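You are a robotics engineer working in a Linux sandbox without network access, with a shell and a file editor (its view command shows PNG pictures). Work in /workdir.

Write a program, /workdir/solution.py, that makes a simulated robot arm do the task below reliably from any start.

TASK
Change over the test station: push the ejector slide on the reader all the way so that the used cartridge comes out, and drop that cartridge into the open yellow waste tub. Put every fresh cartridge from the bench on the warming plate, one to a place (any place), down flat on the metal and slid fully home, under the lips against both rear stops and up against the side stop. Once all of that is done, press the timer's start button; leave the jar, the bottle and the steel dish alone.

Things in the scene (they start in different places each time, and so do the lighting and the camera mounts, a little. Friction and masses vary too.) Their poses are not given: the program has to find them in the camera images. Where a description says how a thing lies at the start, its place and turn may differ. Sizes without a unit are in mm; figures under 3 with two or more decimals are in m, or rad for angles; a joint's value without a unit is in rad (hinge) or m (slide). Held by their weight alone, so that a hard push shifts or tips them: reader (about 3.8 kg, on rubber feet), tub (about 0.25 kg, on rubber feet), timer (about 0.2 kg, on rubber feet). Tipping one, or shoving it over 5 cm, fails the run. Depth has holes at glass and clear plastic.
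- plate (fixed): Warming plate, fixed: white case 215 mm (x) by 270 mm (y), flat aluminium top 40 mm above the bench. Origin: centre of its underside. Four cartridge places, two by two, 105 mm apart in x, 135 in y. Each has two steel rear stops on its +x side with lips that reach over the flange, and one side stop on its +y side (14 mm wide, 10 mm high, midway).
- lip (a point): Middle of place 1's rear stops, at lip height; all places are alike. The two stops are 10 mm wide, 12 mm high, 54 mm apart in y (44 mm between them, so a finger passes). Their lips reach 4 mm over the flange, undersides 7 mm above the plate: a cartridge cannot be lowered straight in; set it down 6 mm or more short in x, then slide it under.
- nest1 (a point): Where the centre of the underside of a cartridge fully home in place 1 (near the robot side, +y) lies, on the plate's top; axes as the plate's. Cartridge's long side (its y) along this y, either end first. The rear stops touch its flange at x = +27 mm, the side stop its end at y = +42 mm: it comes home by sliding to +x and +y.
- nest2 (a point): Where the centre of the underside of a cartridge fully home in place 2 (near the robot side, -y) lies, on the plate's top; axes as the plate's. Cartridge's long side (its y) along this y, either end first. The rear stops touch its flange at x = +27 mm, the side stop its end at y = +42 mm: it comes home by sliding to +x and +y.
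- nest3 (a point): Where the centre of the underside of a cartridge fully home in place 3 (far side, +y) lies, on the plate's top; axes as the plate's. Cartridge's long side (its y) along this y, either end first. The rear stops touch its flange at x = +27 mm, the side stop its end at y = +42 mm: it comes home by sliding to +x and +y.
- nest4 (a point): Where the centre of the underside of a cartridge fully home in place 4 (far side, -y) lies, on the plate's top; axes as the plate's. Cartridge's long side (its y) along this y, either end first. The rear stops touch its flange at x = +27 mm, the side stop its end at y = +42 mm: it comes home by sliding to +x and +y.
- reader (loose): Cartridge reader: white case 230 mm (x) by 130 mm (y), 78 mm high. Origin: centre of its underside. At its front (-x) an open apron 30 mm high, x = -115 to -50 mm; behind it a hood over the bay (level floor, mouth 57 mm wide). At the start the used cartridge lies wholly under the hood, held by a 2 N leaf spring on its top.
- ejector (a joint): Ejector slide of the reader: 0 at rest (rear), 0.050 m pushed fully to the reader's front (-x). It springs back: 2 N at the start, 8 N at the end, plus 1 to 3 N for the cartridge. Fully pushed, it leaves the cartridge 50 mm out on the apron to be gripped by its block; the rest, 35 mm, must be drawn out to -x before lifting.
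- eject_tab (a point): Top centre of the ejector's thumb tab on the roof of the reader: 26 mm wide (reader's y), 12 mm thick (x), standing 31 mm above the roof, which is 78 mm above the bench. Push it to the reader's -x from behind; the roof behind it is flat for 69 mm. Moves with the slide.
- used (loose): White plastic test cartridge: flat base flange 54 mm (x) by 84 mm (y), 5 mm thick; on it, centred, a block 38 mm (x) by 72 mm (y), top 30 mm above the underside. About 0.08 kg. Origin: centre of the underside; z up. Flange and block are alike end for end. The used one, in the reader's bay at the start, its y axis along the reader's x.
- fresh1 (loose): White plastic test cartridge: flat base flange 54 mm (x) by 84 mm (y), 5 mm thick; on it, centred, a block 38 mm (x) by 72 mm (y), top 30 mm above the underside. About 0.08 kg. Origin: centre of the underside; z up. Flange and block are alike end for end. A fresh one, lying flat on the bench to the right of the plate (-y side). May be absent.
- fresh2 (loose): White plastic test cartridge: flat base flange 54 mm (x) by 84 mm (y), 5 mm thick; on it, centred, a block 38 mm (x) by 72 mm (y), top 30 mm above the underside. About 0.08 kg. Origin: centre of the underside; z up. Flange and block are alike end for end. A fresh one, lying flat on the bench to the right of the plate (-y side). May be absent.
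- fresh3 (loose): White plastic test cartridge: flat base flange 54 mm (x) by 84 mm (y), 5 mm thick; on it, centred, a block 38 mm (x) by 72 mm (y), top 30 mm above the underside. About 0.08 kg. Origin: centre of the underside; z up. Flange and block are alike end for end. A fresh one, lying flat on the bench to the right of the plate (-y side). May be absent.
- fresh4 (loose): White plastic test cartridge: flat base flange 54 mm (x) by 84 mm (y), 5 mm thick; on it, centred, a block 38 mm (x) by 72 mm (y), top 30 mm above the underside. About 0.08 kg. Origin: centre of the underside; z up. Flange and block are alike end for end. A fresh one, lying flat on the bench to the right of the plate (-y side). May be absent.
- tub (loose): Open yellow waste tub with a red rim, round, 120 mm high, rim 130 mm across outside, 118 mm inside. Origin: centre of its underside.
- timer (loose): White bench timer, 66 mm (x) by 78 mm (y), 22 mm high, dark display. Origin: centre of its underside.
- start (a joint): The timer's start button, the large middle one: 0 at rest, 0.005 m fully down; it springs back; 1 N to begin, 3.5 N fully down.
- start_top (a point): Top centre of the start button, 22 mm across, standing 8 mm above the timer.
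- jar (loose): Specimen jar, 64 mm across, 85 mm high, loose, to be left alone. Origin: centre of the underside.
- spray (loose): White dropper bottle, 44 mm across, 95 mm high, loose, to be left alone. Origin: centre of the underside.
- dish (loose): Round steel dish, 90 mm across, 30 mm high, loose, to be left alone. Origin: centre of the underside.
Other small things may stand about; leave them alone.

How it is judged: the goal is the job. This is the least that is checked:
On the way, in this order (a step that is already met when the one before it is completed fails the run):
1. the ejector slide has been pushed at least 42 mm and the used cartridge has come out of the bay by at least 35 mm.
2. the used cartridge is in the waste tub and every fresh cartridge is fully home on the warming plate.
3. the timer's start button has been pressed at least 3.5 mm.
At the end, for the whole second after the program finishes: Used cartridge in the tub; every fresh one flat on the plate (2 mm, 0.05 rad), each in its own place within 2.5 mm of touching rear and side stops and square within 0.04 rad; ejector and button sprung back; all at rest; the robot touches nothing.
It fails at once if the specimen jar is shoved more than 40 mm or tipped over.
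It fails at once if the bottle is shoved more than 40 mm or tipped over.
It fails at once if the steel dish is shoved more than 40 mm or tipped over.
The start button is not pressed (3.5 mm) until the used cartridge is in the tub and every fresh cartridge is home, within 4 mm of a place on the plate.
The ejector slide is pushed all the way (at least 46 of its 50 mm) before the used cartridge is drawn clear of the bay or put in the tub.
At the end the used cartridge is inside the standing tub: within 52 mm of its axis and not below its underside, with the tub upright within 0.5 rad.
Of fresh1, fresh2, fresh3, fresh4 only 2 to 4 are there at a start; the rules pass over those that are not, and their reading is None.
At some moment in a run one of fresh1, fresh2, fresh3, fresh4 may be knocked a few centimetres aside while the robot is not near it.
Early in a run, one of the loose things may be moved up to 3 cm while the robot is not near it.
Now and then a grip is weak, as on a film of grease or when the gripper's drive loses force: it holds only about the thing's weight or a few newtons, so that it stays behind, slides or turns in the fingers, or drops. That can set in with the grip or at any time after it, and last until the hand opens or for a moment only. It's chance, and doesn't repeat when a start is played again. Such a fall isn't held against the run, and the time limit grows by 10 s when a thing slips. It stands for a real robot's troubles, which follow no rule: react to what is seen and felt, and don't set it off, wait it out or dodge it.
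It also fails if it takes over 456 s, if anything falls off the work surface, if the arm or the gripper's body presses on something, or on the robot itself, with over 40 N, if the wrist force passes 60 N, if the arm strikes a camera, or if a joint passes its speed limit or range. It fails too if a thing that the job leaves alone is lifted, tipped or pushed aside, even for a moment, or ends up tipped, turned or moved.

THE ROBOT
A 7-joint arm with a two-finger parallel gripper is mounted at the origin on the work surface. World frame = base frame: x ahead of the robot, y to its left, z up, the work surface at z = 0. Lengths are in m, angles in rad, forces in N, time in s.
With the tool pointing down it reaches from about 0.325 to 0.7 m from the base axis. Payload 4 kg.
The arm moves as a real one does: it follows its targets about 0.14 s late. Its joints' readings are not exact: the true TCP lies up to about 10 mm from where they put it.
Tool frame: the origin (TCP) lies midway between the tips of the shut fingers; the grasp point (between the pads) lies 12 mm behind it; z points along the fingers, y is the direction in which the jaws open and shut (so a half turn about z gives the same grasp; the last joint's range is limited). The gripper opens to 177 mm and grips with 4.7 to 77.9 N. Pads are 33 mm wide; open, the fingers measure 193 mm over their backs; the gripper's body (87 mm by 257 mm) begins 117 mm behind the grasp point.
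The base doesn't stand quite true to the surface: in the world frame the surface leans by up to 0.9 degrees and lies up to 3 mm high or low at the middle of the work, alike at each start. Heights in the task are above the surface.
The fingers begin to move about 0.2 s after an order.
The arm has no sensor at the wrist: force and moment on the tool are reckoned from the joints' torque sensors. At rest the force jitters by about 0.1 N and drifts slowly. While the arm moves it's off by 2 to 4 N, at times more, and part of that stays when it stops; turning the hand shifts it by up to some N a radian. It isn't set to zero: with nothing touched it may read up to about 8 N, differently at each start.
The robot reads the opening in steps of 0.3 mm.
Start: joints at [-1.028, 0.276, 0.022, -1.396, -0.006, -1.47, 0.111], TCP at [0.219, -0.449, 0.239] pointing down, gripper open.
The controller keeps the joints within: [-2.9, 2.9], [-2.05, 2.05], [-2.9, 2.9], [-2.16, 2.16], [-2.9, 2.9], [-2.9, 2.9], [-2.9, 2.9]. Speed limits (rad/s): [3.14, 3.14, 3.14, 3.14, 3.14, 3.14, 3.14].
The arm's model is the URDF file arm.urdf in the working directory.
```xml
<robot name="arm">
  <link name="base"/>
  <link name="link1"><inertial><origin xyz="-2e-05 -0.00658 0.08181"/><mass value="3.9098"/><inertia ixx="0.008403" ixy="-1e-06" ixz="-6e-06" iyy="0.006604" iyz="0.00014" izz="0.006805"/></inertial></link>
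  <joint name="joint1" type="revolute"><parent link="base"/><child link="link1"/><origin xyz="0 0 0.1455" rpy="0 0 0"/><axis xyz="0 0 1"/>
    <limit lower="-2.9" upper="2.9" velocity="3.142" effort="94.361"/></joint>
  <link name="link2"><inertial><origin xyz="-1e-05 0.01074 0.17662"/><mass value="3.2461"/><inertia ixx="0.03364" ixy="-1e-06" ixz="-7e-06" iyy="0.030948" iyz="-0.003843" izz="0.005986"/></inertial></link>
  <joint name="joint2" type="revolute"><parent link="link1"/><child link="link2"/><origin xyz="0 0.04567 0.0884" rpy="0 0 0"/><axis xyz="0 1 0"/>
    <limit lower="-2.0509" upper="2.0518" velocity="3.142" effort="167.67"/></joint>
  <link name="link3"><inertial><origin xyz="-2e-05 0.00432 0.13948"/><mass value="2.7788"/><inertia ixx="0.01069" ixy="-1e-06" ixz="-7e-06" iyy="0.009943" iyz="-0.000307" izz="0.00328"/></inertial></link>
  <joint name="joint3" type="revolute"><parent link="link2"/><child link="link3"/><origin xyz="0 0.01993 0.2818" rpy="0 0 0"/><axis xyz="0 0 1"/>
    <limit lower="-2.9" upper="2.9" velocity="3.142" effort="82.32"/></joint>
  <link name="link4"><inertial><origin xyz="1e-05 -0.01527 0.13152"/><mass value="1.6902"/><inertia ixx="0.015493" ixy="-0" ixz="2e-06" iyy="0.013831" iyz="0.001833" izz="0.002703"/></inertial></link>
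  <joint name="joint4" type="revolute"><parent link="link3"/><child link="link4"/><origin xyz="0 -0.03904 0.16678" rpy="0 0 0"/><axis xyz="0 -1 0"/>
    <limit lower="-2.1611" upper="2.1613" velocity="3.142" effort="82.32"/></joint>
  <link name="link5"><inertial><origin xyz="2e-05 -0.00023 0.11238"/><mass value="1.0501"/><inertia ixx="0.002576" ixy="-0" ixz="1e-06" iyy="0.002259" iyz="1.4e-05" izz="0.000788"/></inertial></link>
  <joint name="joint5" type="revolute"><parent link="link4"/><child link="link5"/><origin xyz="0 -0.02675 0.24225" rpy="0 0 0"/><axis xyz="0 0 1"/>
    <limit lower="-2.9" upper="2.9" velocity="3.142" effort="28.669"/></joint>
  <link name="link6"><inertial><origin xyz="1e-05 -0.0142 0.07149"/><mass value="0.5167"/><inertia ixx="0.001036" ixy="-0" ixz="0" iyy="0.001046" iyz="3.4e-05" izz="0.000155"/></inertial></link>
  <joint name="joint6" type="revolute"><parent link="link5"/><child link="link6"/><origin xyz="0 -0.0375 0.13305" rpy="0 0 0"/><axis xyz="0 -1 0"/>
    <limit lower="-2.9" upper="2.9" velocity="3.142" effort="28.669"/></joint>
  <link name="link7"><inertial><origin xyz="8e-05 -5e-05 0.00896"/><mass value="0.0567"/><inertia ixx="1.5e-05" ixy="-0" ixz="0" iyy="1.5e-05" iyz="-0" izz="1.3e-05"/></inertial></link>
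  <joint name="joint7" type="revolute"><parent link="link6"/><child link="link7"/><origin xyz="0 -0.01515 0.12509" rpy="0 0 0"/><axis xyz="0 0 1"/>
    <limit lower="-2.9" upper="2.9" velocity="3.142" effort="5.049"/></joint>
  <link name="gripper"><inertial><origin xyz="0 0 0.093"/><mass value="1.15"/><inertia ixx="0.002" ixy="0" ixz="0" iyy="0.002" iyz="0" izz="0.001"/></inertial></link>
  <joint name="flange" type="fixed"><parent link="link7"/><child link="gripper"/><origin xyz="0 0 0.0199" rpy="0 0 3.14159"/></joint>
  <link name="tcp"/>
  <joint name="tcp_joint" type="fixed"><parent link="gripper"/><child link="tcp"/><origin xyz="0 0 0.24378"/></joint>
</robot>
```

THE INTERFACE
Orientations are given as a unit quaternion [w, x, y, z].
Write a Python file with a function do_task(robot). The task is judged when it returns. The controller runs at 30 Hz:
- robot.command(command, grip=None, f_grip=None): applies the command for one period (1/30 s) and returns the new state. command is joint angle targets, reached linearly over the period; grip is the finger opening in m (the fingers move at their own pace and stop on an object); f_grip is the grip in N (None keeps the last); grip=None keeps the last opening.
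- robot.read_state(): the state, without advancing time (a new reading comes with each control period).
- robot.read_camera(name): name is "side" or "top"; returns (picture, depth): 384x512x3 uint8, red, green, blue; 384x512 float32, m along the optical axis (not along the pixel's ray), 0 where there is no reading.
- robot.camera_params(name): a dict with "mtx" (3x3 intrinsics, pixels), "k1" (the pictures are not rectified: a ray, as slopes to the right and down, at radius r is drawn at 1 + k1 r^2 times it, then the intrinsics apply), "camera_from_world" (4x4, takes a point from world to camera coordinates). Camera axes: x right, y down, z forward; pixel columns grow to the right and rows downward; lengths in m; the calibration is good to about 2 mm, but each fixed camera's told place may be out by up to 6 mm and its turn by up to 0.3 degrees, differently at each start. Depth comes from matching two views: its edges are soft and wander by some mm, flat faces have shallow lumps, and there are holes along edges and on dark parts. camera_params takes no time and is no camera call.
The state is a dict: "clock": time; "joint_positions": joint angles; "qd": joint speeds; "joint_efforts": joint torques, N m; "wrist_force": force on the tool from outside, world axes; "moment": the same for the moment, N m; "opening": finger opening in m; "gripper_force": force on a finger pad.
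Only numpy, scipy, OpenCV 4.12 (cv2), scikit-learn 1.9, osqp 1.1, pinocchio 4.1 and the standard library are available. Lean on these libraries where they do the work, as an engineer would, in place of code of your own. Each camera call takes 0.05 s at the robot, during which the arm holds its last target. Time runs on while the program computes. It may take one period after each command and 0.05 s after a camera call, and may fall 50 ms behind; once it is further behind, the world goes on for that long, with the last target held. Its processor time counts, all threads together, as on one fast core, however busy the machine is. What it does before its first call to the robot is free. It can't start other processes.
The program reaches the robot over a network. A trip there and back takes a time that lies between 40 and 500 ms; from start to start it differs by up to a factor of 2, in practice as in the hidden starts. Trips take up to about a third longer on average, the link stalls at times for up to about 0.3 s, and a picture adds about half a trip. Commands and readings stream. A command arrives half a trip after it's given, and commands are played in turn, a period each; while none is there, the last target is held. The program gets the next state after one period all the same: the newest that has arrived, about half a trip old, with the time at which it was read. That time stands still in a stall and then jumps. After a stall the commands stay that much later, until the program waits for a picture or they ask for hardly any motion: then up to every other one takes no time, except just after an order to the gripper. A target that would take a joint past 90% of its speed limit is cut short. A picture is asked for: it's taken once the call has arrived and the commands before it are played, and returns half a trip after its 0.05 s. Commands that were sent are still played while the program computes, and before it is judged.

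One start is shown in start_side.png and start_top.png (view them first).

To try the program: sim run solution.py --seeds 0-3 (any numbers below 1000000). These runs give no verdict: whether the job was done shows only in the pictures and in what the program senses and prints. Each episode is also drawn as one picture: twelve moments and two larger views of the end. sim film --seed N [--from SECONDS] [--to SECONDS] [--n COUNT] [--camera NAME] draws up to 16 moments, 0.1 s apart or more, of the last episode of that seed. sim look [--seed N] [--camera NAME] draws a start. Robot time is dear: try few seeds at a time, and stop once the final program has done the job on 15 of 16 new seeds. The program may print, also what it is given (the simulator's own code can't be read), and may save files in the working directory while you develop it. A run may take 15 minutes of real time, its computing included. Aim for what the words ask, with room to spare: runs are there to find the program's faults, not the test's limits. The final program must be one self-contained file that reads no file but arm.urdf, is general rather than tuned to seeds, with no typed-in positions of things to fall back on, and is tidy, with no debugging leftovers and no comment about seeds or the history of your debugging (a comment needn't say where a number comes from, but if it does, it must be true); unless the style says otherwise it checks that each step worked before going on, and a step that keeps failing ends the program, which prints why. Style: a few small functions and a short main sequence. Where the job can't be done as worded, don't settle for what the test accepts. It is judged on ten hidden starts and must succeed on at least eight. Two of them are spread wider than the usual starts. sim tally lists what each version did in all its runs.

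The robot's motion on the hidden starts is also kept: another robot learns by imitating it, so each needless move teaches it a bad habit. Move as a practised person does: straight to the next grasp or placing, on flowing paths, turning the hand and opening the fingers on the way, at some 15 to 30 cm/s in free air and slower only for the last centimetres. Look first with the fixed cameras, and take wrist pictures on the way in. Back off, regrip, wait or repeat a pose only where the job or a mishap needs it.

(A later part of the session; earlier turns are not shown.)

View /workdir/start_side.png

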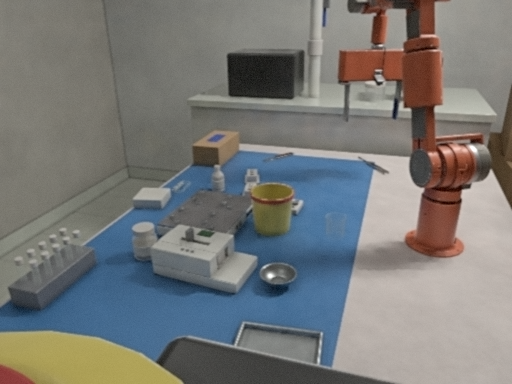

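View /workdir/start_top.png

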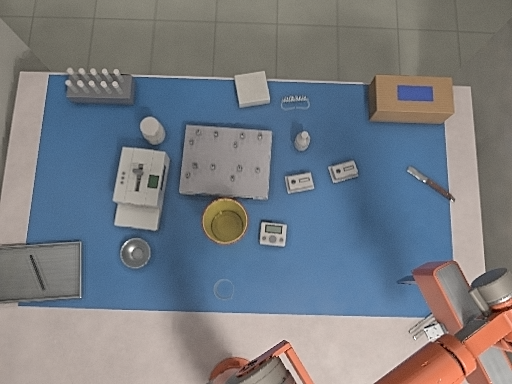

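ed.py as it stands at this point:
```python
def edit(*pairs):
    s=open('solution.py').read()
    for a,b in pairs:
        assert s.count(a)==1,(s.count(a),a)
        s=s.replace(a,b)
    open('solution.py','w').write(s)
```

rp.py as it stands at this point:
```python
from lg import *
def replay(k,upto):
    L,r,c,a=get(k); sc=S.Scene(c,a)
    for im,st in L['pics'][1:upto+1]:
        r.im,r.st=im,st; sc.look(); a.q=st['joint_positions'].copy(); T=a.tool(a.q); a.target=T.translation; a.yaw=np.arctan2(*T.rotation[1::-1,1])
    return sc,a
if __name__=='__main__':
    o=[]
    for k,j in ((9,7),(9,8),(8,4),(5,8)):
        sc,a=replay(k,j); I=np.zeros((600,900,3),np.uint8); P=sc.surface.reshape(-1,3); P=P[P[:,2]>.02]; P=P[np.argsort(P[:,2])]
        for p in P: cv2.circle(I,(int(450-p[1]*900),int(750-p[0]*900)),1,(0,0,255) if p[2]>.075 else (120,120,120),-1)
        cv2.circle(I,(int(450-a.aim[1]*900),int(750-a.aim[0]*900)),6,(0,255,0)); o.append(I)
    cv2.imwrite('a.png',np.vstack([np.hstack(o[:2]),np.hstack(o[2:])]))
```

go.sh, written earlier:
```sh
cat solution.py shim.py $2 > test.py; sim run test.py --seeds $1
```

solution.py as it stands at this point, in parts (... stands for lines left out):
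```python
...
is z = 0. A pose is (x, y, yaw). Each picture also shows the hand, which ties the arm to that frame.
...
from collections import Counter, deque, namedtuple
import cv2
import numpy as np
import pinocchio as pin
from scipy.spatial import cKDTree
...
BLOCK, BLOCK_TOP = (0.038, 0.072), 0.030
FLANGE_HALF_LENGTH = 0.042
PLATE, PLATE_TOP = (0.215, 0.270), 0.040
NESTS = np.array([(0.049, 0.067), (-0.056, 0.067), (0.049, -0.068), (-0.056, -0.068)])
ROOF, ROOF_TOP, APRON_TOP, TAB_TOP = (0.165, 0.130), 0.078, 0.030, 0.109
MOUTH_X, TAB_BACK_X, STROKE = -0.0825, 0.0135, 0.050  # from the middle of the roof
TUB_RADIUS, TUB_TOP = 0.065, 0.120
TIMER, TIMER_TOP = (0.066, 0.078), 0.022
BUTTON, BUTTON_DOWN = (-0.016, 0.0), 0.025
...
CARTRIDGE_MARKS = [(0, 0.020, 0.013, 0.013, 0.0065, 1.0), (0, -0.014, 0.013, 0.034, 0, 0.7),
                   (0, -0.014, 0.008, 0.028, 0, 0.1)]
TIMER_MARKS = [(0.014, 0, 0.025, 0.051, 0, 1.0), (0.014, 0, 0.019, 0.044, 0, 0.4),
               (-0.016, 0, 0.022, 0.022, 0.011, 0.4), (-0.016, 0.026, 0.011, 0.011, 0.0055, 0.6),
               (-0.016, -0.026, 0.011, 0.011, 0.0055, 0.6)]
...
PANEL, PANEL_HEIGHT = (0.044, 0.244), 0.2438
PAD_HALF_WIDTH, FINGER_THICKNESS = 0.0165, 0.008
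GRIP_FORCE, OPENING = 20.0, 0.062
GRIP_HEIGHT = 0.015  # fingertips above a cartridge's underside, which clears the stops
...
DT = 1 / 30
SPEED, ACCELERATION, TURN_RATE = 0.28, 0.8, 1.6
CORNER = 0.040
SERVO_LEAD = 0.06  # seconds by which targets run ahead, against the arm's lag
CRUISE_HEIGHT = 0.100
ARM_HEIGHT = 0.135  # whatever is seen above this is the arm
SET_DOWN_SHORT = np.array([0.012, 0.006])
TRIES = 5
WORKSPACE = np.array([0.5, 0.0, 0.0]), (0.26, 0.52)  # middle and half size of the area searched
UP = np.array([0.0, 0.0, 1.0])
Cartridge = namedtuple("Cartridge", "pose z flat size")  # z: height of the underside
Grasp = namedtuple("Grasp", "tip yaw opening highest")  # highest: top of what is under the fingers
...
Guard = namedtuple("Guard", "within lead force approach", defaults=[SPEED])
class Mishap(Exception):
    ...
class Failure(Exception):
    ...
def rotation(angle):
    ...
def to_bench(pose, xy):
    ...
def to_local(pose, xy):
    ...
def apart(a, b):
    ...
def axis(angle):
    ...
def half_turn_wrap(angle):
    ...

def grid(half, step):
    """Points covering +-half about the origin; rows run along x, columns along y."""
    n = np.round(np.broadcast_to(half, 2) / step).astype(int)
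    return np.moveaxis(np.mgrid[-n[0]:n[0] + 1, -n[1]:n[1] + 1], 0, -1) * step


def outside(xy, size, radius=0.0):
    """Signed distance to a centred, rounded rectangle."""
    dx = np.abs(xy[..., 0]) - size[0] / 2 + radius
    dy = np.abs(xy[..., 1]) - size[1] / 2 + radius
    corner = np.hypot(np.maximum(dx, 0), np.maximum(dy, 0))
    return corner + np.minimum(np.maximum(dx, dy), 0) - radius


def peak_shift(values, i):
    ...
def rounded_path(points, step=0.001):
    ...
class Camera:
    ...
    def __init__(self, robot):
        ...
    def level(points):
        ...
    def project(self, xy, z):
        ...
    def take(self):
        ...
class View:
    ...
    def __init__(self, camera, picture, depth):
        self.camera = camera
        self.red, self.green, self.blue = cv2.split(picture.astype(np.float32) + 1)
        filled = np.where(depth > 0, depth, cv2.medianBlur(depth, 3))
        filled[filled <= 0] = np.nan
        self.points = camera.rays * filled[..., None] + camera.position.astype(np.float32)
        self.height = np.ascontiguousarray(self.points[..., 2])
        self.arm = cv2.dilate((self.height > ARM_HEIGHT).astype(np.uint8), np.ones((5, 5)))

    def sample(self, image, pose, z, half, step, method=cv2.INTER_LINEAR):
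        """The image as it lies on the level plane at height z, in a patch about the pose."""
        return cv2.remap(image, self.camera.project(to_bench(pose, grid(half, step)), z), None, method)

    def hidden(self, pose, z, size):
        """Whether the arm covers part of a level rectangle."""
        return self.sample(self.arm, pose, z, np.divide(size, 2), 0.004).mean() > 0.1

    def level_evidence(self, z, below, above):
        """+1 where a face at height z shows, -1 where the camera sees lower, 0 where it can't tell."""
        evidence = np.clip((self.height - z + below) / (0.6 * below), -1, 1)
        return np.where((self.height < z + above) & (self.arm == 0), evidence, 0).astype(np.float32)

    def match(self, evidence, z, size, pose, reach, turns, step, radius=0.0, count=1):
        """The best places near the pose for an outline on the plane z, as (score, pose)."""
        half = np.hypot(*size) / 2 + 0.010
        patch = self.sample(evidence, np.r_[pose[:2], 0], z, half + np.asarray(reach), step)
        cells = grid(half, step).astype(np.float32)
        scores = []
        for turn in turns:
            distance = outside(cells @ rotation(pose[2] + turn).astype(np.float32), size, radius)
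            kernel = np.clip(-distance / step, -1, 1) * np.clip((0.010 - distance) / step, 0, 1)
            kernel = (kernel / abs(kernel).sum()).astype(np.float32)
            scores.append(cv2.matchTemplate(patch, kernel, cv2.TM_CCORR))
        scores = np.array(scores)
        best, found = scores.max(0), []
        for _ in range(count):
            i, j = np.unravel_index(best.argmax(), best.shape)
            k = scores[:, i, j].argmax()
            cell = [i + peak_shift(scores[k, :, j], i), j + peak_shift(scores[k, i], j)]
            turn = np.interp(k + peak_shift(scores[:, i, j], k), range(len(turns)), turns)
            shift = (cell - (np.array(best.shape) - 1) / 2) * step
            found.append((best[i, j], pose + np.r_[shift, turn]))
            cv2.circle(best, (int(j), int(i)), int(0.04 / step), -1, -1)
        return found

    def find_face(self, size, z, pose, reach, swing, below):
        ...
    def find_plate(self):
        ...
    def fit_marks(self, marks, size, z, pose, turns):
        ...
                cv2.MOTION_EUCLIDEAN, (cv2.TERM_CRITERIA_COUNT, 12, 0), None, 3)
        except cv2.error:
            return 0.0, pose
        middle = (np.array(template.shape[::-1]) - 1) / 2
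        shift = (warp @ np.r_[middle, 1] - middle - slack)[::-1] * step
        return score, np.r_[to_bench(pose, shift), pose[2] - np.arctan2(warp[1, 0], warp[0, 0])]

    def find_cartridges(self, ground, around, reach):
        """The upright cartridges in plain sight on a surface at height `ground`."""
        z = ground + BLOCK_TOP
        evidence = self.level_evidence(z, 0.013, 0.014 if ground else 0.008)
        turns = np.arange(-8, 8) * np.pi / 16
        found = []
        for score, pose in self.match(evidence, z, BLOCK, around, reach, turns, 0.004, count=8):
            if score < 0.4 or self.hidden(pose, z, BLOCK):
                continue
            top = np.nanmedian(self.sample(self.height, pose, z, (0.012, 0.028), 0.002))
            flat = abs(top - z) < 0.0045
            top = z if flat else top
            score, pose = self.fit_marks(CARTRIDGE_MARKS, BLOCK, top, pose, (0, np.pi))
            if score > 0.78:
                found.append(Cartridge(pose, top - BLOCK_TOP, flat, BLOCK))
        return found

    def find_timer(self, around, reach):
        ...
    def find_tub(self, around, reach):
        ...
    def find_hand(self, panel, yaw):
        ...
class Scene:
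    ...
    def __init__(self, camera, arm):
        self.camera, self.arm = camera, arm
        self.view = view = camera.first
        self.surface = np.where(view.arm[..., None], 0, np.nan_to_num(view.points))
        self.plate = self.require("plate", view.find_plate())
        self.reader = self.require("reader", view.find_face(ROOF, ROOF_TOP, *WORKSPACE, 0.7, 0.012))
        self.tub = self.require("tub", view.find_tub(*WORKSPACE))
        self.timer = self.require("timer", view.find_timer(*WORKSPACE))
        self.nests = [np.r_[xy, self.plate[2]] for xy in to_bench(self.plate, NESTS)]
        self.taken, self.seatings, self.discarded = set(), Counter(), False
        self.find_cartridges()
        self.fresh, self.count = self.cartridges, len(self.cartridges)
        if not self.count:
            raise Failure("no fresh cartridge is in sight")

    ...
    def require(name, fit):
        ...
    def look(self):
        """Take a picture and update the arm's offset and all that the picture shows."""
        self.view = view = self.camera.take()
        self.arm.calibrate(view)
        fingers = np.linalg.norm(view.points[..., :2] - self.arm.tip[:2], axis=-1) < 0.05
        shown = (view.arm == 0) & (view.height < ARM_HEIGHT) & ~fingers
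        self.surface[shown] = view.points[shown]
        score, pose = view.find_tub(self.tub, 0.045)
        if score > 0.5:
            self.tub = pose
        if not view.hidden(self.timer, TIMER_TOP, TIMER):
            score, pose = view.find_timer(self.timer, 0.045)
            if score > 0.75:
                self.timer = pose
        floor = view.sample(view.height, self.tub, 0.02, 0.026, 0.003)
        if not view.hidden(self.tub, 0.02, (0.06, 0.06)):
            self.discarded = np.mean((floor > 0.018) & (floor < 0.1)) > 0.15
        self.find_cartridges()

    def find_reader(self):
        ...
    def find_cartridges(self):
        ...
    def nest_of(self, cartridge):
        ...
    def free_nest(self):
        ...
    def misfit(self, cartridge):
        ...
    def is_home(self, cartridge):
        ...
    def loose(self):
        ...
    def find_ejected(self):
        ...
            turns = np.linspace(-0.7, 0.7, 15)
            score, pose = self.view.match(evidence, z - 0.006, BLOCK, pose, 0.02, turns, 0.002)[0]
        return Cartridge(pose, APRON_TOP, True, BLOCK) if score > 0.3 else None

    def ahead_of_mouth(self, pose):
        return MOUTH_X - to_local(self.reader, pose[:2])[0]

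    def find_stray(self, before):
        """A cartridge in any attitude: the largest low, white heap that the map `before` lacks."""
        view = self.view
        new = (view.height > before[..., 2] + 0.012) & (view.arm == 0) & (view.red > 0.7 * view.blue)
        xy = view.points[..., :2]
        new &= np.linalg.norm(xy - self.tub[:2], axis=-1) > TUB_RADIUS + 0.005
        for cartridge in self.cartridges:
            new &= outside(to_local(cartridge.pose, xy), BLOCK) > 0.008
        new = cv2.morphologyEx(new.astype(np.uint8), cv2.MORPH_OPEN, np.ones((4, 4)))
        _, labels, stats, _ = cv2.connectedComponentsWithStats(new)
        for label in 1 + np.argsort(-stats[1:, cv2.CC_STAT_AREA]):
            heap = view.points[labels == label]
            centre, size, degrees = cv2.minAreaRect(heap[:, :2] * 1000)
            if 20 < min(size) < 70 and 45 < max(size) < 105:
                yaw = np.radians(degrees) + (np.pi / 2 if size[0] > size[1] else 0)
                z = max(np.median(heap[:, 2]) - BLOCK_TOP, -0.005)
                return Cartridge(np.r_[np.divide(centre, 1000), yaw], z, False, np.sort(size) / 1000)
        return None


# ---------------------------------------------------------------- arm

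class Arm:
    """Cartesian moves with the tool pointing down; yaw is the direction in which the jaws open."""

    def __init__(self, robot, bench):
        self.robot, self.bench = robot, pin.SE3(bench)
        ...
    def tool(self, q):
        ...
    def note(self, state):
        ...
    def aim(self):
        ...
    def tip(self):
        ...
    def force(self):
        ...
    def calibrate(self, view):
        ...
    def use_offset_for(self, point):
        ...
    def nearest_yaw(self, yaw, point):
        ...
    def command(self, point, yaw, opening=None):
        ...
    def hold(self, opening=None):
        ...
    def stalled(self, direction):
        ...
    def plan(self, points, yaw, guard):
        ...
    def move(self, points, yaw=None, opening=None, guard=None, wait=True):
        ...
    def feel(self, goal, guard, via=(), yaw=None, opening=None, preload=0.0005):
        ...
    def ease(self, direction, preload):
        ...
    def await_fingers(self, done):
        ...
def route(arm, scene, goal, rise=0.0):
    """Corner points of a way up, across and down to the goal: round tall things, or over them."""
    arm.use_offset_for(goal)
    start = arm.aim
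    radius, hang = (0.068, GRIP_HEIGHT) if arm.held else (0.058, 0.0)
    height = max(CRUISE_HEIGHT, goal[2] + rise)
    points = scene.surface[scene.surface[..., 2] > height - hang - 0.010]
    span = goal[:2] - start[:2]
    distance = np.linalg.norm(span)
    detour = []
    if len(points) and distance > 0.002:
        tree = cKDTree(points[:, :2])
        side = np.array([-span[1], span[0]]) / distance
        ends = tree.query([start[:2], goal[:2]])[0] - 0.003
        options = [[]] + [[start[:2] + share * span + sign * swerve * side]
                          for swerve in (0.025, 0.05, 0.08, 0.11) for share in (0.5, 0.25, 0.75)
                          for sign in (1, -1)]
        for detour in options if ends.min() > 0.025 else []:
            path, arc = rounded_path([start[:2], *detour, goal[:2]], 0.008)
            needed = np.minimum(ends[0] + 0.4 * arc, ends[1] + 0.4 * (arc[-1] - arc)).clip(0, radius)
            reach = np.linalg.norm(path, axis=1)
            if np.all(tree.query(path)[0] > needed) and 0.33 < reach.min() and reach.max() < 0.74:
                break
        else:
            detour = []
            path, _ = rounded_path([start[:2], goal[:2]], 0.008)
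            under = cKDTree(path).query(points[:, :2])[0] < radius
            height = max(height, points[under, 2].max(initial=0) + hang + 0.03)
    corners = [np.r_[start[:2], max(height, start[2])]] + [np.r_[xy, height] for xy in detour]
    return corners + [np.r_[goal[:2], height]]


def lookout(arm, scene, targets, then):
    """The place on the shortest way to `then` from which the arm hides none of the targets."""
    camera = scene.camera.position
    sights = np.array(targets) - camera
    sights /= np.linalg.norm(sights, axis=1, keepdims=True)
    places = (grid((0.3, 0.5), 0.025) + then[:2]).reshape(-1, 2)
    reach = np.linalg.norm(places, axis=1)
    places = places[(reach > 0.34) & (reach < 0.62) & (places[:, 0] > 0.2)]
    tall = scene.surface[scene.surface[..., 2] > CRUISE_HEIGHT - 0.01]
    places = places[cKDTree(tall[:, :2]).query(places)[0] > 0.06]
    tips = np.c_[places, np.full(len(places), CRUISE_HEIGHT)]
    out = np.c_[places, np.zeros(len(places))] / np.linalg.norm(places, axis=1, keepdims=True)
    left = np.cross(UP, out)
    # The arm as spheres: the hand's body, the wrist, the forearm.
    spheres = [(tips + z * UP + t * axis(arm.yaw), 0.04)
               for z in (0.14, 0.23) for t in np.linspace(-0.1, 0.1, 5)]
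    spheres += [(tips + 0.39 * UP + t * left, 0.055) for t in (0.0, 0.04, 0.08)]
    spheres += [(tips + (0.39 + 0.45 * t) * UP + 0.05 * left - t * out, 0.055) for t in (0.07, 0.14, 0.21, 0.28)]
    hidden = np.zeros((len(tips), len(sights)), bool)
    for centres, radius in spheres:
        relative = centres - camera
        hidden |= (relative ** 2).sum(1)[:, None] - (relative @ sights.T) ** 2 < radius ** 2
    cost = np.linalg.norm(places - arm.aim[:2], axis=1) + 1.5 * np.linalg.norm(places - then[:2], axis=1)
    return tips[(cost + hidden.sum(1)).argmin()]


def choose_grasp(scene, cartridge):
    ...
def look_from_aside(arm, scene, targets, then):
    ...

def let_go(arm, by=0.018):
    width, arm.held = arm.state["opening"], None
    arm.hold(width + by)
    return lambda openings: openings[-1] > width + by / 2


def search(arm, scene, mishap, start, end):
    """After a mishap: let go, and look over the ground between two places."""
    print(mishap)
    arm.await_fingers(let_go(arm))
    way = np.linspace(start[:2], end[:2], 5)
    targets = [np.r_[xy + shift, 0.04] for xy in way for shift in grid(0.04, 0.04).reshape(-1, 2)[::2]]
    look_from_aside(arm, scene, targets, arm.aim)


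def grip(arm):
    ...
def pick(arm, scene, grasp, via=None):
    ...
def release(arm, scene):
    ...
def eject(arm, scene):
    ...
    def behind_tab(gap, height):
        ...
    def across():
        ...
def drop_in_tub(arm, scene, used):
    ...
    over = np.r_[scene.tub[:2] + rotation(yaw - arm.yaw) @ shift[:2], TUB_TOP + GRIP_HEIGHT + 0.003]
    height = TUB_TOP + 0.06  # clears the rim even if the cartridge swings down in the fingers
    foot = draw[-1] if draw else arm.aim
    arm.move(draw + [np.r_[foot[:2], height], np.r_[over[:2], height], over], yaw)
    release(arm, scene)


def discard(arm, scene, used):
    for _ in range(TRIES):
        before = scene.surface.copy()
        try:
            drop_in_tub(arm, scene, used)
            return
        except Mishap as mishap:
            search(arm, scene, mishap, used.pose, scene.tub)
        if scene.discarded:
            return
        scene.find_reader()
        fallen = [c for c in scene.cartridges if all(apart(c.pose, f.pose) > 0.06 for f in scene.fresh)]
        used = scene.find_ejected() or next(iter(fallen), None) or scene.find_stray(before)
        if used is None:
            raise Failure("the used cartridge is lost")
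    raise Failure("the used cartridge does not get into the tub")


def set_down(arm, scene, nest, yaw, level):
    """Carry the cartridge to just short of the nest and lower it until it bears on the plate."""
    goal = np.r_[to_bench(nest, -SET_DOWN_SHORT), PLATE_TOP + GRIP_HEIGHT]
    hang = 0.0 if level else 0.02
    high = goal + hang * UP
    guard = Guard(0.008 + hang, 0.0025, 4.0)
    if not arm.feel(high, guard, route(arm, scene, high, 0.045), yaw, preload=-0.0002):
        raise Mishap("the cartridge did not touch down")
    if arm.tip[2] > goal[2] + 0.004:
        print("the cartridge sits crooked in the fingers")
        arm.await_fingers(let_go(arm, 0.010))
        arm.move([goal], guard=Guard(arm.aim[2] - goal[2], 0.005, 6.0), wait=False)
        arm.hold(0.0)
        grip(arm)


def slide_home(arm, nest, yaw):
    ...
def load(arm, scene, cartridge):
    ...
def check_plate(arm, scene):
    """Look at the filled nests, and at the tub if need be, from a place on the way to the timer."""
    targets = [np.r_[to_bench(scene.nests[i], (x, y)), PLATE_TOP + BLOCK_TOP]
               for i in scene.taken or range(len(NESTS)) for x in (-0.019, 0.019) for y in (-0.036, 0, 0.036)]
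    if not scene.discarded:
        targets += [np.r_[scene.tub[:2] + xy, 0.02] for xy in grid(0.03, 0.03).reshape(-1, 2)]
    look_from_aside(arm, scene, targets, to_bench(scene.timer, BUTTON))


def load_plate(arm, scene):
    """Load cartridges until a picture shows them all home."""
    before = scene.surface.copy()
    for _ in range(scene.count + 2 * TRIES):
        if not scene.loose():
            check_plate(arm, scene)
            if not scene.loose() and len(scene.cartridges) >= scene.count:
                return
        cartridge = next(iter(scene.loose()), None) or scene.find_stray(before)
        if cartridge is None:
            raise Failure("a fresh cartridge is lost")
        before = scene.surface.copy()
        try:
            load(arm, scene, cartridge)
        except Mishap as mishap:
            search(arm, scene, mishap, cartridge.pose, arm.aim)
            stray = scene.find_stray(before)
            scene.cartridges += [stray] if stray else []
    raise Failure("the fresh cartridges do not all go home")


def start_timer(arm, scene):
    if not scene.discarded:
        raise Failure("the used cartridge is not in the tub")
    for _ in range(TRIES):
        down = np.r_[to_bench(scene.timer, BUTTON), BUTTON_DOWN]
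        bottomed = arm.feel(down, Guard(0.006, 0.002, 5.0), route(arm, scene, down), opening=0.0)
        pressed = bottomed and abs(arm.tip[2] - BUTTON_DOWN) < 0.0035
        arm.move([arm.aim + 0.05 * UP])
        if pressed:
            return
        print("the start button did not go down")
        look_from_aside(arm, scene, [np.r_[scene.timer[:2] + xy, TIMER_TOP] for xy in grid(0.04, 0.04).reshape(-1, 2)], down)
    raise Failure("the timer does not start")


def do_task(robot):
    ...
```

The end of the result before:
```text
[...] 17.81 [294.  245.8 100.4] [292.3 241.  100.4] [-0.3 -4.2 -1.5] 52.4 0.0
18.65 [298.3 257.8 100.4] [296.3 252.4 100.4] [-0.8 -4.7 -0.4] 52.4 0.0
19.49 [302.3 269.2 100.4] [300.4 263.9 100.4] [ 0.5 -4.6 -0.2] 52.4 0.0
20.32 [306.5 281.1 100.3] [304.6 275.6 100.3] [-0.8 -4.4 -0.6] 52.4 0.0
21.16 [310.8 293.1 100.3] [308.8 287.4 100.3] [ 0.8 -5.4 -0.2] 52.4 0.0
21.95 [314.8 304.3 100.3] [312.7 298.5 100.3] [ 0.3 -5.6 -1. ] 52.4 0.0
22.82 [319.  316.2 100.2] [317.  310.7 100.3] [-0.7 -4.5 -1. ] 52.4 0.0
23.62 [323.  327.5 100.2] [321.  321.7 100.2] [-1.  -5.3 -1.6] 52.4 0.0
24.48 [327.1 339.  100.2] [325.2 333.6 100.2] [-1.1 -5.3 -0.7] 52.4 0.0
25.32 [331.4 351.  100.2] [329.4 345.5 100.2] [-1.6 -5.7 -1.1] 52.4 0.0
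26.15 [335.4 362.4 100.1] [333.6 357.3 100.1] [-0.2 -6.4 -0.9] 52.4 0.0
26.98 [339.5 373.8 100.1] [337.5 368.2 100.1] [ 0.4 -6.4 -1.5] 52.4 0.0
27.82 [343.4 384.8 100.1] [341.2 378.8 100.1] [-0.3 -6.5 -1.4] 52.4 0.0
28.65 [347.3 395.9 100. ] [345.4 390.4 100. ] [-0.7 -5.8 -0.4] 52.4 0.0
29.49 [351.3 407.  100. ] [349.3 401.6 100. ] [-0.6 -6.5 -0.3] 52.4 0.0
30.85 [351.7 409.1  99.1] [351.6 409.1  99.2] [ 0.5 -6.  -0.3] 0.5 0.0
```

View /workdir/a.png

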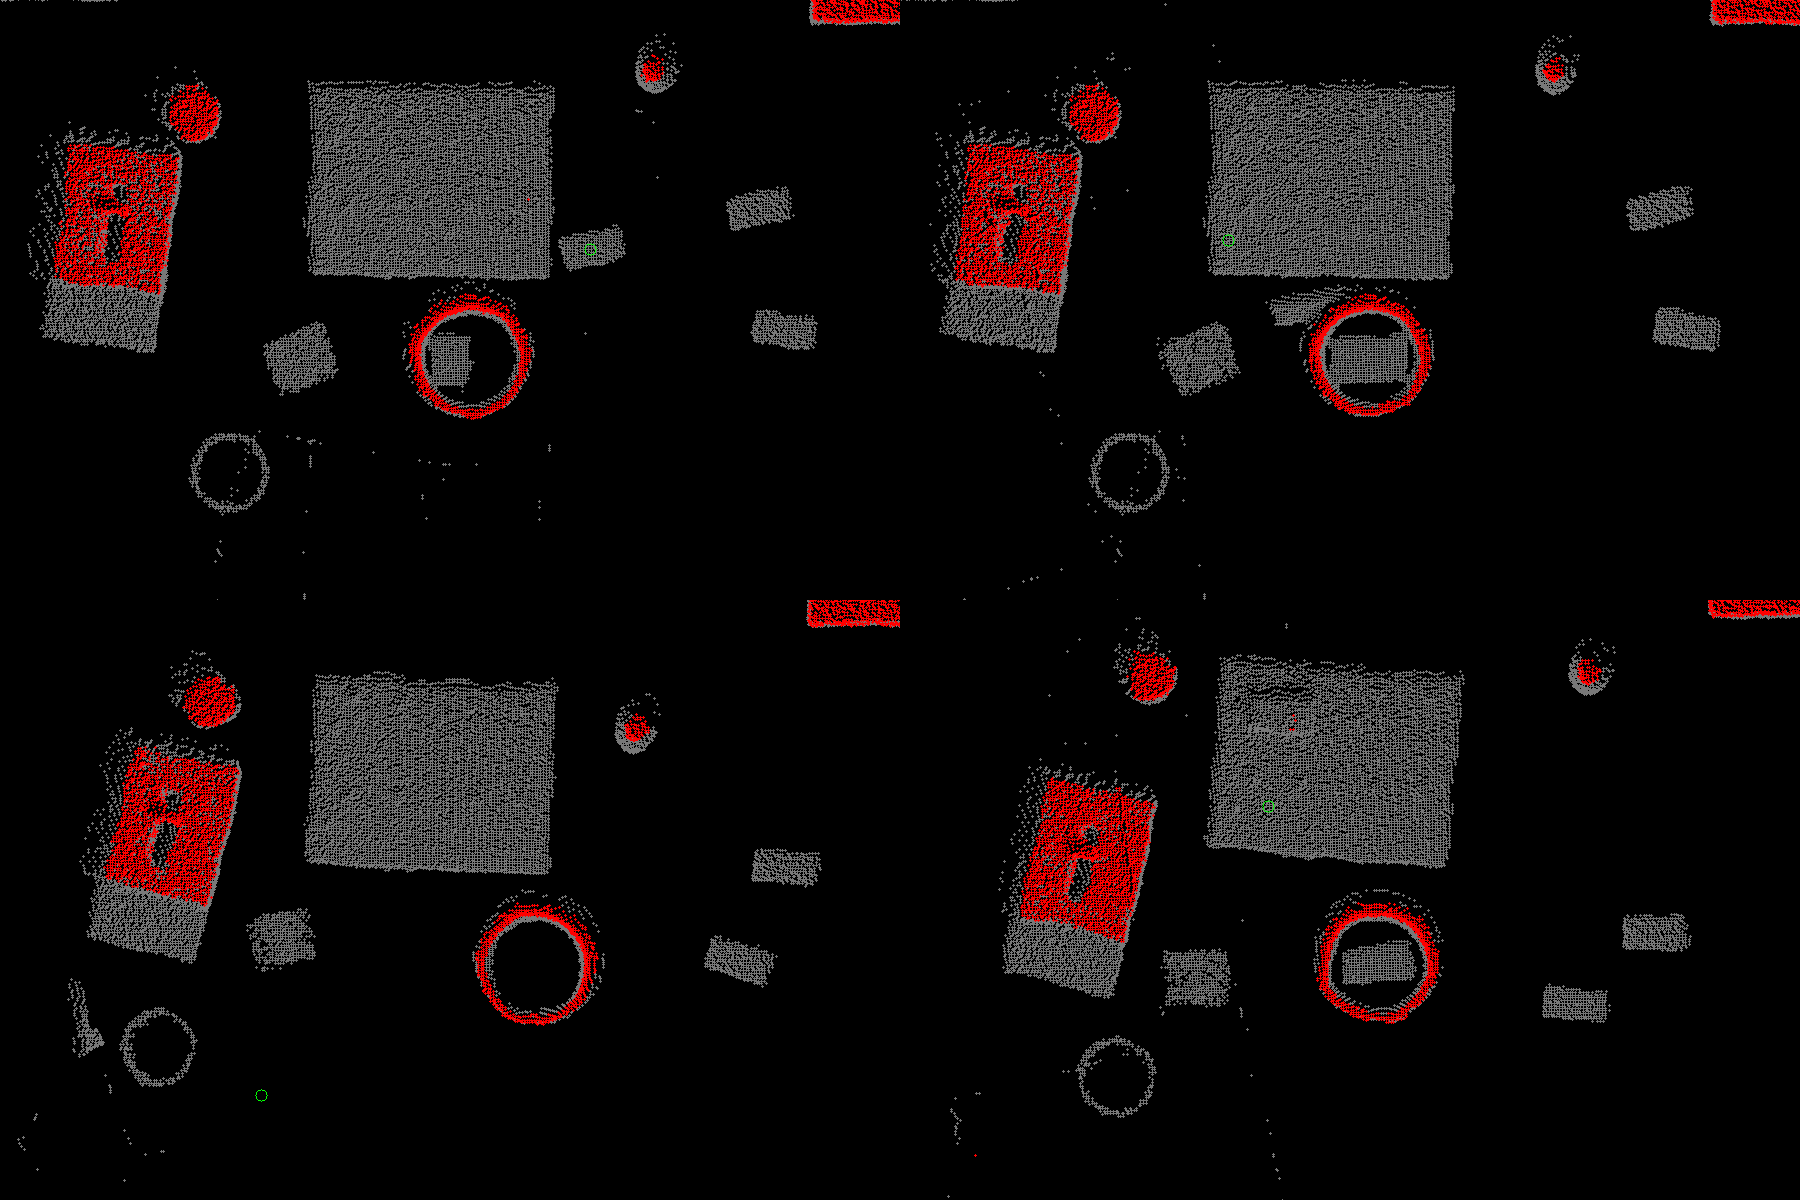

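```bash
cd /workdir; python - <<'E'
from ed import edit
s=open('solution.py').read()
cut=lambda a,b: s[s.index(a):s.index(b)]
edit(
("np.ones((5, 5)))\n","np.ones((7, 7)))\n"),
("    def sample(self",'''    def smooth_points(self):
        """The points with depth speckle removed; holes count as bench."""
        height = cv2.medianBlur(np.nan_to_num(self.height), 5)
        rays, position = self.camera.rays, self.camera.position.astype(np.float32)
        return position + rays * ((height - position[2]) / rays[..., 2])[..., None]

    def sample(self'''),
("np.where(view.arm[..., None], 0, np.nan_to_num(view.points))","np.where(view.arm[..., None], 0, view.smooth_points())\n        self.ground = None  # heights without the cartridges that have since moved"),
('''        self.surface[shown] = view.points[shown]
''','''        self.surface[shown] = view.smooth_points()[shown]
        if self.ground is not None:
            self.ground = np.minimum(self.ground, self.surface[..., 2])
'''),
(cut("    def find_stray","# ---------------------------------------------------------------- arm"),'''    def find_stray(self):
        """A fallen cartridge in any attitude: the largest new white heap of its size in plain sight."""
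        view, xy = self.view, self.surface[..., :2]
        new = (self.surface[..., 2] > self.ground + 0.014) & (view.red > 0.7 * view.blue)
        new &= np.linalg.norm(xy - self.tub[:2], axis=-1) > TUB_RADIUS + 0.005
        for pose in [c.pose for c in self.cartridges] + [self.nests[i] for i in self.taken]:
            new &= outside(to_local(pose, xy), BLOCK) > 0.008
        new = cv2.morphologyEx(new.astype(np.uint8), cv2.MORPH_OPEN, np.ones((5, 5)))
        _, labels, stats, _ = cv2.connectedComponentsWithStats(new)
        for label in 1 + np.argsort(-stats[1:, cv2.CC_STAT_AREA]):
            heap = self.surface[labels == label]
            centre, size, degrees = cv2.minAreaRect(heap[:, :2] * 1000)
            if 18 < min(size) < 75 and 45 < max(size) < 110 and not view.arm[labels == label].any():
                yaw = np.radians(degrees) + (np.pi / 2 if size[0] > size[1] else 0)
                z = max(np.percentile(heap[:, 2], 70) - BLOCK_TOP, -0.005)
                return Cartridge(np.r_[np.divide(centre, 1000), yaw], z, False, np.sort(size) / 1000)
        return None

    def find_used(self):
        """The used cartridge after a slip: on the apron, upright elsewhere, or tumbled."""
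        self.find_reader()
        fallen = [c for c in self.cartridges if all(apart(c.pose, f.pose) > 0.08 for f in self.fresh)]
        return self.find_ejected() or next(iter(fallen), None) or self.find_stray()

    def find_fresh(self):
        return next(iter(self.loose()), None) or self.find_stray()


'''),
("> height - hang - 0.010]","> height - 0.025]"),
("> CRUISE_HEIGHT - 0.01]","> CRUISE_HEIGHT - 0.025]"),
(cut("def search(","def grip("),'''def back_off(arm, scene, mishap, start):
    """After a mishap: let go, and look over the way that the hand has come."""
    print(mishap)
    arm.await_fingers(let_go(arm))
    way = np.linspace(start[:2], arm.aim[:2], 5)
    look_from_aside(arm, scene, np.vstack([patch(xy, 0.05, 0.04) for xy in way]), arm.aim)


def search(arm, scene, find, sides):
    """What `find` makes out in the last picture, or else in one of each half of the bench."""
    for side in sides:
        found = find()
        if found:
            return found
        look_from_aside(arm, scene, patch((0.5, 0.2 * side), 0.2, 0.03), arm.aim)
    return find()


'''),
("def outside(",'''def patch(xy, half, z):
    """A few points covering a level square."""
    points = grid(half, half / 2).reshape(-1, 2) + xy[:2]
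    return np.c_[points, np.full(len(points), z)]


def outside('''),
(cut("def discard(","def set_down("),'''def discard(arm, scene, used):
    scene.ground = scene.surface[..., 2].copy()
    for _ in range(TRIES):
        try:
            drop_in_tub(arm, scene, used)
            return
        except Mishap as mishap:
            back_off(arm, scene, mishap, used.pose)
        used = search(arm, scene, lambda: scene.discarded or scene.find_used(), (1, -1))
        if scene.discarded:
            return
        if used is None:
            raise Failure("the used cartridge is lost")
    raise Failure("the used cartridge does not get into the tub")


'''),
("[np.r_[scene.tub[:2] + xy, 0.02] for xy in grid(0.03, 0.03).reshape(-1, 2)]","list(patch(scene.tub, 0.03, 0.02))"),
("[np.r_[scene.timer[:2] + xy, TIMER_TOP] for xy in grid(0.04, 0.04).reshape(-1, 2)]","patch(scene.timer, 0.04, TIMER_TOP)"),
(cut("def load_plate","def start_timer"),'''def load_plate(arm, scene):
    """Load cartridges until a picture shows them all home."""
    for _ in range(scene.count + 2 * TRIES):
        if not scene.loose():
            check_plate(arm, scene)
            if not scene.loose() and len(scene.cartridges) >= scene.count:
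                return
        cartridge = search(arm, scene, scene.find_fresh, (-1, 1))
        if cartridge is None:
            if len(scene.cartridges) < scene.count:
                raise Failure("a fresh cartridge is lost")
            continue
        try:
            load(arm, scene, cartridge)
        except Mishap as mishap:
            back_off(arm, scene, mishap, cartridge.pose)
            scene.cartridges += filter(None, [scene.find_stray()])
    raise Failure("the fresh cartridges do not all go home")


'''),
("self.discarded = np.mean((floor > 0.018) & (floor < 0.1)) > 0.15","self.discarded = bool(np.mean((floor > 0.018) & (floor < 0.1)) > 0.15)"),
)
s=open('solution.py').read()
a,b=s.index("    def match("),s.index("    def find_cartridges(self, ground")
import re
s=s[:a]+re.sub(r'\bpatch\b','window',s[a:b])+s[b:]
open('solution.py','w').write(s)
E
python - <<'E'
from rp import *
for k,js in ((7,[4]),(8,[4,6]),(9,[4,8,10,16]),(5,range(4,15)),(6,range(4,17))):
  L,r,c,a=get(k); sc=S.Scene(c,a)
  for j,(im,st) in enumerate(L['pics'][1:],1):
    r.im,r.st=im,st; t=time.time(); sc.look(); t=time.time()-t
    if j==2: sc.ground=sc.surface[...,2].copy()
    if j in js:
        s=sc.find_stray(); print(k,j,round(t,2),s, s and S.choose_grasp(sc,s))
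E
sh go.sh 4-6 hk.py | grep -v 'feel from'
```

```text
7 4 0.12 None None
8 4 0.11 None None
8 6 0.11 None None
9 4 0.11 Cartridge(pose=array([0.4224, 0.2717, 3.1415]), z=np.float32(-0.0006331485), flat=False, size=array([0.0512, 0.0537])) Grasp(tip=array([0.4224, 0.2717, 0.0144]), yaw=np.float64(4.7122871144729945), opening=np.float64(0.07765151977539063), highest=np.float32(0.02936685))
9 8 0.11 Cartridge(pose=array([ 0.039 , -0.0438,  2.5606]), z=np.float32(0.0126929), flat=False, size=array([0.022 , 0.0658])) Grasp(tip=array([ 0.039 , -0.0438,  0.0277]), yaw=np.float64(2.5606245944212254), opening=np.float64(0.045982290267944335), highest=np.float32(0.0426929))
9 10 0.1 Cartridge(pose=array([0.4908, 0.0576, 3.0389]), z=np.float32(0.01485345), flat=False, size=array([0.0399, 0.0599])) Grasp(tip=array([0.4908, 0.0576, 0.0299]), yaw=np.float64(3.0388649429655126), opening=np.float64(0.04994416046142578), highest=np.float32(0.10758591))
9 16 0.05 None None
5 4 0.09 Cartridge(pose=array([ 0.0345, -0.05  ,  2.2412]), z=-0.005, flat=False, size=array([0.0209, 0.0494])) Grasp(tip=array([ 0.0345, -0.05  ,  0.01  ]), yaw=np.float64(2.2411928693151344), opening=np.float64(0.04492779541015625), highest=np.float32(0.025))
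5 5 0.12 None None
5 6 0.08 None None
5 7 0.11 None None
5 8 0.08 None None
5 9 0.12 None None
5 10 0.08 None None
5 11 0.11 None None
5 12 0.1 Cartridge(pose=array([ 0.0344, -0.0507,  2.2636]), z=np.float32(-0.003295092), flat=False, size=array([0.0213, 0.0485])) Grasp(tip=array([ 0.0344, -0.0507,  0.0117]), yaw=np.float64(2.263623942807572), opening=np.float64(0.045258104324340825), highest=np.float32(0.026704907))
5 13 0.09 None None
5 14 0.09 None None
6 4 0.12 None None
6 5 0.12 None None
6 6 0.11 None None
6 7 0.11 None None
6 8 0.12 None None
6 9 0.12 None None
6 10 0.12 None None
6 11 0.09 None None
6 12 0.12 None None
6 13 0.13 None None
6 14 0.08 None None
6 15 0.11 None None
6 16 0.07 None None
seed 4: ran (18.38 s, 0.62 s of it while the program computed)
  peaks (forces smoothed over 0.04 s; joint_speed as a share of its limit): {'wrist_N': 14.22, 'joint_speed': 0.42}
  printed:
           set()  [ 410.7 -261.2    0. ] [ 557.1 -356.1    0. ] [ 612.5 -244.9    0. ]
    0.5 n 3 plate [649.8  21.6 -89.1] reader [ 569.5  316.9 -184. ] tub [410.2 133.    0. ] timer [ 436.9  -78.  -320.2]
    4.7  look [609.6 315.8 128. ] 0.40 [-3.4  5.7 -6.2]
           set()  [ 410.7 -261.2    0. ] [ 557.1 -356.1    0. ] [ 612.5 -244.9    0. ]
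    8.1  look [563.1 317.1 111.8] 0.36 [ -4.7   3.9 -10. ]
           set()  [ 410.7 -261.2    0. ] [ 557.1 -356.1    0. ] [ 612.5 -244.9    0. ]
    8.2  ejected ('[-10.4   0.7]', np.float64(0.0))
    10.7  look [467.5 337.8  46.6] 0.33 [-4.2  3.8 -7. ]
           set()  [ 612.5 -244.9    0. ] [ 410.7 -261.2    0. ] [ 557.1 -356.1    0. ]
    11.7 HACK drop 22 [419.4 349.7  92.2]
    12.9 the cartridge slipped from the fingers
    15.3  look [329.1 351.  102.7] 0.32 [-5.8  6.8 -5.1]
           set()  [ 410.7 -261.3    0. ] [ 612.5 -244.9    0. ] [ 557.1 -356.1    0. ]
    15.4  ejected None
    16.3  look [328.1 376.3  98.9] 0.31 [-6.9  7.  -7.1]
           set()  [ 410.7 -261.2    0. ] [ 612.5 -244.9    0. ] [ 557.1 -356.1    0. ]
    16.4  ejected None
    16.9  look [328.8 375.6  98.8] 0.33 [-4.7  4.5 -7.1]
           set()  [ 410.7 -261.2    0. ] [ 557.1 -356.1    0. ] [ 612.5 -244.9    0. ]
    16.9  ejected None
    16.9 stopped: the used cartridge is lost
    16.9 log 10
seed 5: ran (76.21 s, 1.21 s of it while the program computed)
  peaks (forces smoothed over 0.04 s; joint_speed as a share of its limit): {'wrist_N': 14.14, 'joint_speed': 0.59}
  printed:
           set()  [ 535.7 -371.6    0. ] [ 431.2 -319.8    0. ]
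    0.6 n 2 plate [638.3  19.4 -46.5] reader [ 584.4  309.1 -240.3] tub [424.  -95.6   0. ] timer [457.1 187.3 231.4]
    4.7  look [623.7 304.3 134.4] 0.34 [-3.4  4.6  0.3]
           set()  [ 535.7 -371.5    0. ] [ 431.1 -319.7    0. ]
    8.1  look [578.1 310.6 112.6] 0.33 [-4.2  4.1 -3.4]
           set()  [ 535.7 -371.5    0. ] [ 431.1 -319.7    0. ]
    8.2  ejected ('[-8.1 -1.2]', np.float64(0.0))
    10.7  look [483.2 334.9  46.2] 0.31 [-2.9  2.5 -0.9]
           set()  [ 535.7 -371.6    0. ] [ 431.1 -319.8    0. ]
    11.7 HACK drop 23 [433.2 348.8  98. ]
    13.0 the cartridge slipped from the fingers
    15.2  look [282.4 208.5 102. ] 0.31 [-0.3  3.7  0.6]
           set()  [ 431.2 -319.8    0. ] [ 535.7 -371.6    0. ]
    15.2  ejected None
    16.6  look [206.3 307.   99.3] 0.31 [-1.3  1.7 -0.2]
           set()  [ 535.7 -371.6    0. ] [ 431.1 -319.8    0. ]
    16.7  ejected None
    19.7  look [394.9 361.4  36.8] 0.31 [-2.3  2.4 -0.3]
           set()  [ 431.2 -319.8    0. ] [ 535.8 -371.6    0. ]
    23.4  look [427.6 -90.5 138.9] 0.32 [0.8 5.6 0.1]
           set()  [ 431.1 -319.9    0. ] [ 535.7 -371.5    0. ]
    26.7  look [ 431.7 -317.5   13.8] 0.32 [ 1.1  7.8 -1.2]
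           set() T
    27.8 HACK drop 27 [ 497.1 -246.9  100. ]
    29.2 the cartridge slipped from the fingers
    31.5  look [597.3  42.7  99.8] 0.32 [-1.2  4.6 -0.9]
           set() T [ 541.  -187.6    0. ] [ 535.8 -371.6    0. ]
    34.6  look [ 540.2 -186.7   15. ] 0.29 [-0.7  5.7 -0.5]
           set() T [ 535.8 -371.5    0. ]
    39.9  look [686.5 -48.   54.6] 0.30 [-0.3  7.1 -1.4]
           set() T [ 535.7 -371.6    0. ]
    43.7  look [ 535.1 -370.2   15.4] 0.32 [-0.   8.7 -0.7]
           {2} T N2[ 0.6  0.3 -8. ]
    45.3 HACK drop 40 [ 572.5 -157.2  100. ]
    46.3 the cartridge slipped from the fingers
    48.4  look [566.9  47.2 100.4] 0.30 [-1.5  3.2 -1.5]
           {2} T N2[  0.6   0.2 -10.7]
    51.3  look [ 551.5 -149.    32.6] 0.30 [-0.5  6.1 -0.1]
           {2} T
    54.3 the cartridge sits crooked in the fingers
    59.5  look [581.2 -46.9  55. ] 0.32 [-0.1  6.7  1.1]
           {2} T
    61.7  look [442.4 181.8 100.8] 0.31 [-1.1  1.6 -0. ]
           {2, 3} T N3[  0.8 -21.3  -8.2] N2[ 0.5  0.5 -4.2]
    64.8  look [578.7 -67.4  54.6] 0.34 [-1.1  5.7 -0.8]
           {2, 3} T
    69.9  look [581.5 -45.6  52.2] 0.31 [-0.1  6.9 -0.3]
           {2, 3} T
    72.2  look [440.7 185.2 100.1] 0.31 [-2.6  4.1 -0.3]
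           {2, 3} T N2[ 0.5  0.4 -5.6] N3[  0.7   0.7 -15.4]
    74.6  look [441.  183.   71.6] 0.29 [-2.7  3.6 -1.6]
           {2, 3} T N3[  0.8   0.7 -13.1] N2[ 0.6  0.4 -6.2]
    74.6 done
    74.8 log 12
seed 6: ran (22.12 s, 0.6 s of it while the program computed)
  peaks (forces smoothed over 0.04 s; joint_speed as a share of its limit): {'wrist_N': 42.48, 'joint_speed': 0.52}
  printed:
           set()  [ 465.4 -370.9    0. ] [ 552.6 -167.8    0. ] [ 602.4 -343.9    0. ]
    0.5 n 3 plate [633.   20.4 -20.1] reader [ 592.1  371.4 -123.5] tub [434.9 -23.1   0. ] timer [431.2 165.8 369.9]
    4.8  look [629.8 371.2 134.3] 0.35 [-6.6  4.6 -0.5]
           set()  [ 602.4 -343.9    0. ] [ 465.5 -371.     0. ] [ 552.6 -167.9    0. ]
    8.1  look [587.1 369.3 112.1] 0.32 [-7.2  3.4 -3.7]
           set()  [ 602.4 -343.9    0. ] [ 552.5 -167.9    0. ] [ 465.5 -370.9    0. ]
    8.2  ejected ('[-7.7  0.9]', np.float64(0.0))
    10.5  look [488.2 383.5  46.2] 0.27 [-6.5  1.6 -1.5]
           set()  [ 602.4 -344.     0. ] [ 552.6 -167.9    0. ] [ 465.5 -371.     0. ]
    11.7 HACK drop 28 [436.1 390.5 140. ]
    13.0 the cartridge slipped from the fingers
    15.3  look [286.7 263.  101.5] 0.36 [-5.8  0.4 -0.6]
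           set()  [ 602.4 -343.9    0. ] [ 552.5 -167.9    0. ] [ 465.5 -371.     0. ]
    15.4  ejected None
    16.6  look [235.7 337.   99.2] 0.31 [-6.3 -0.3 -1.4]
           set()  [ 602.4 -343.9    0. ] [ 552.6 -167.9    0. ] [ 465.4 -371.     0. ]
    16.6  ejected None
    19.3 a finger came down on something
    20.4 stopped: the hand ran into something
    20.4 log 11
seed 4 drawn, picture: /workdir/pics/film_23_4.png
seed 5 drawn, picture: /workdir/pics/film_23_5.png
seed 6 drawn, picture: /workdir/pics/film_23_6.png
3 run
```

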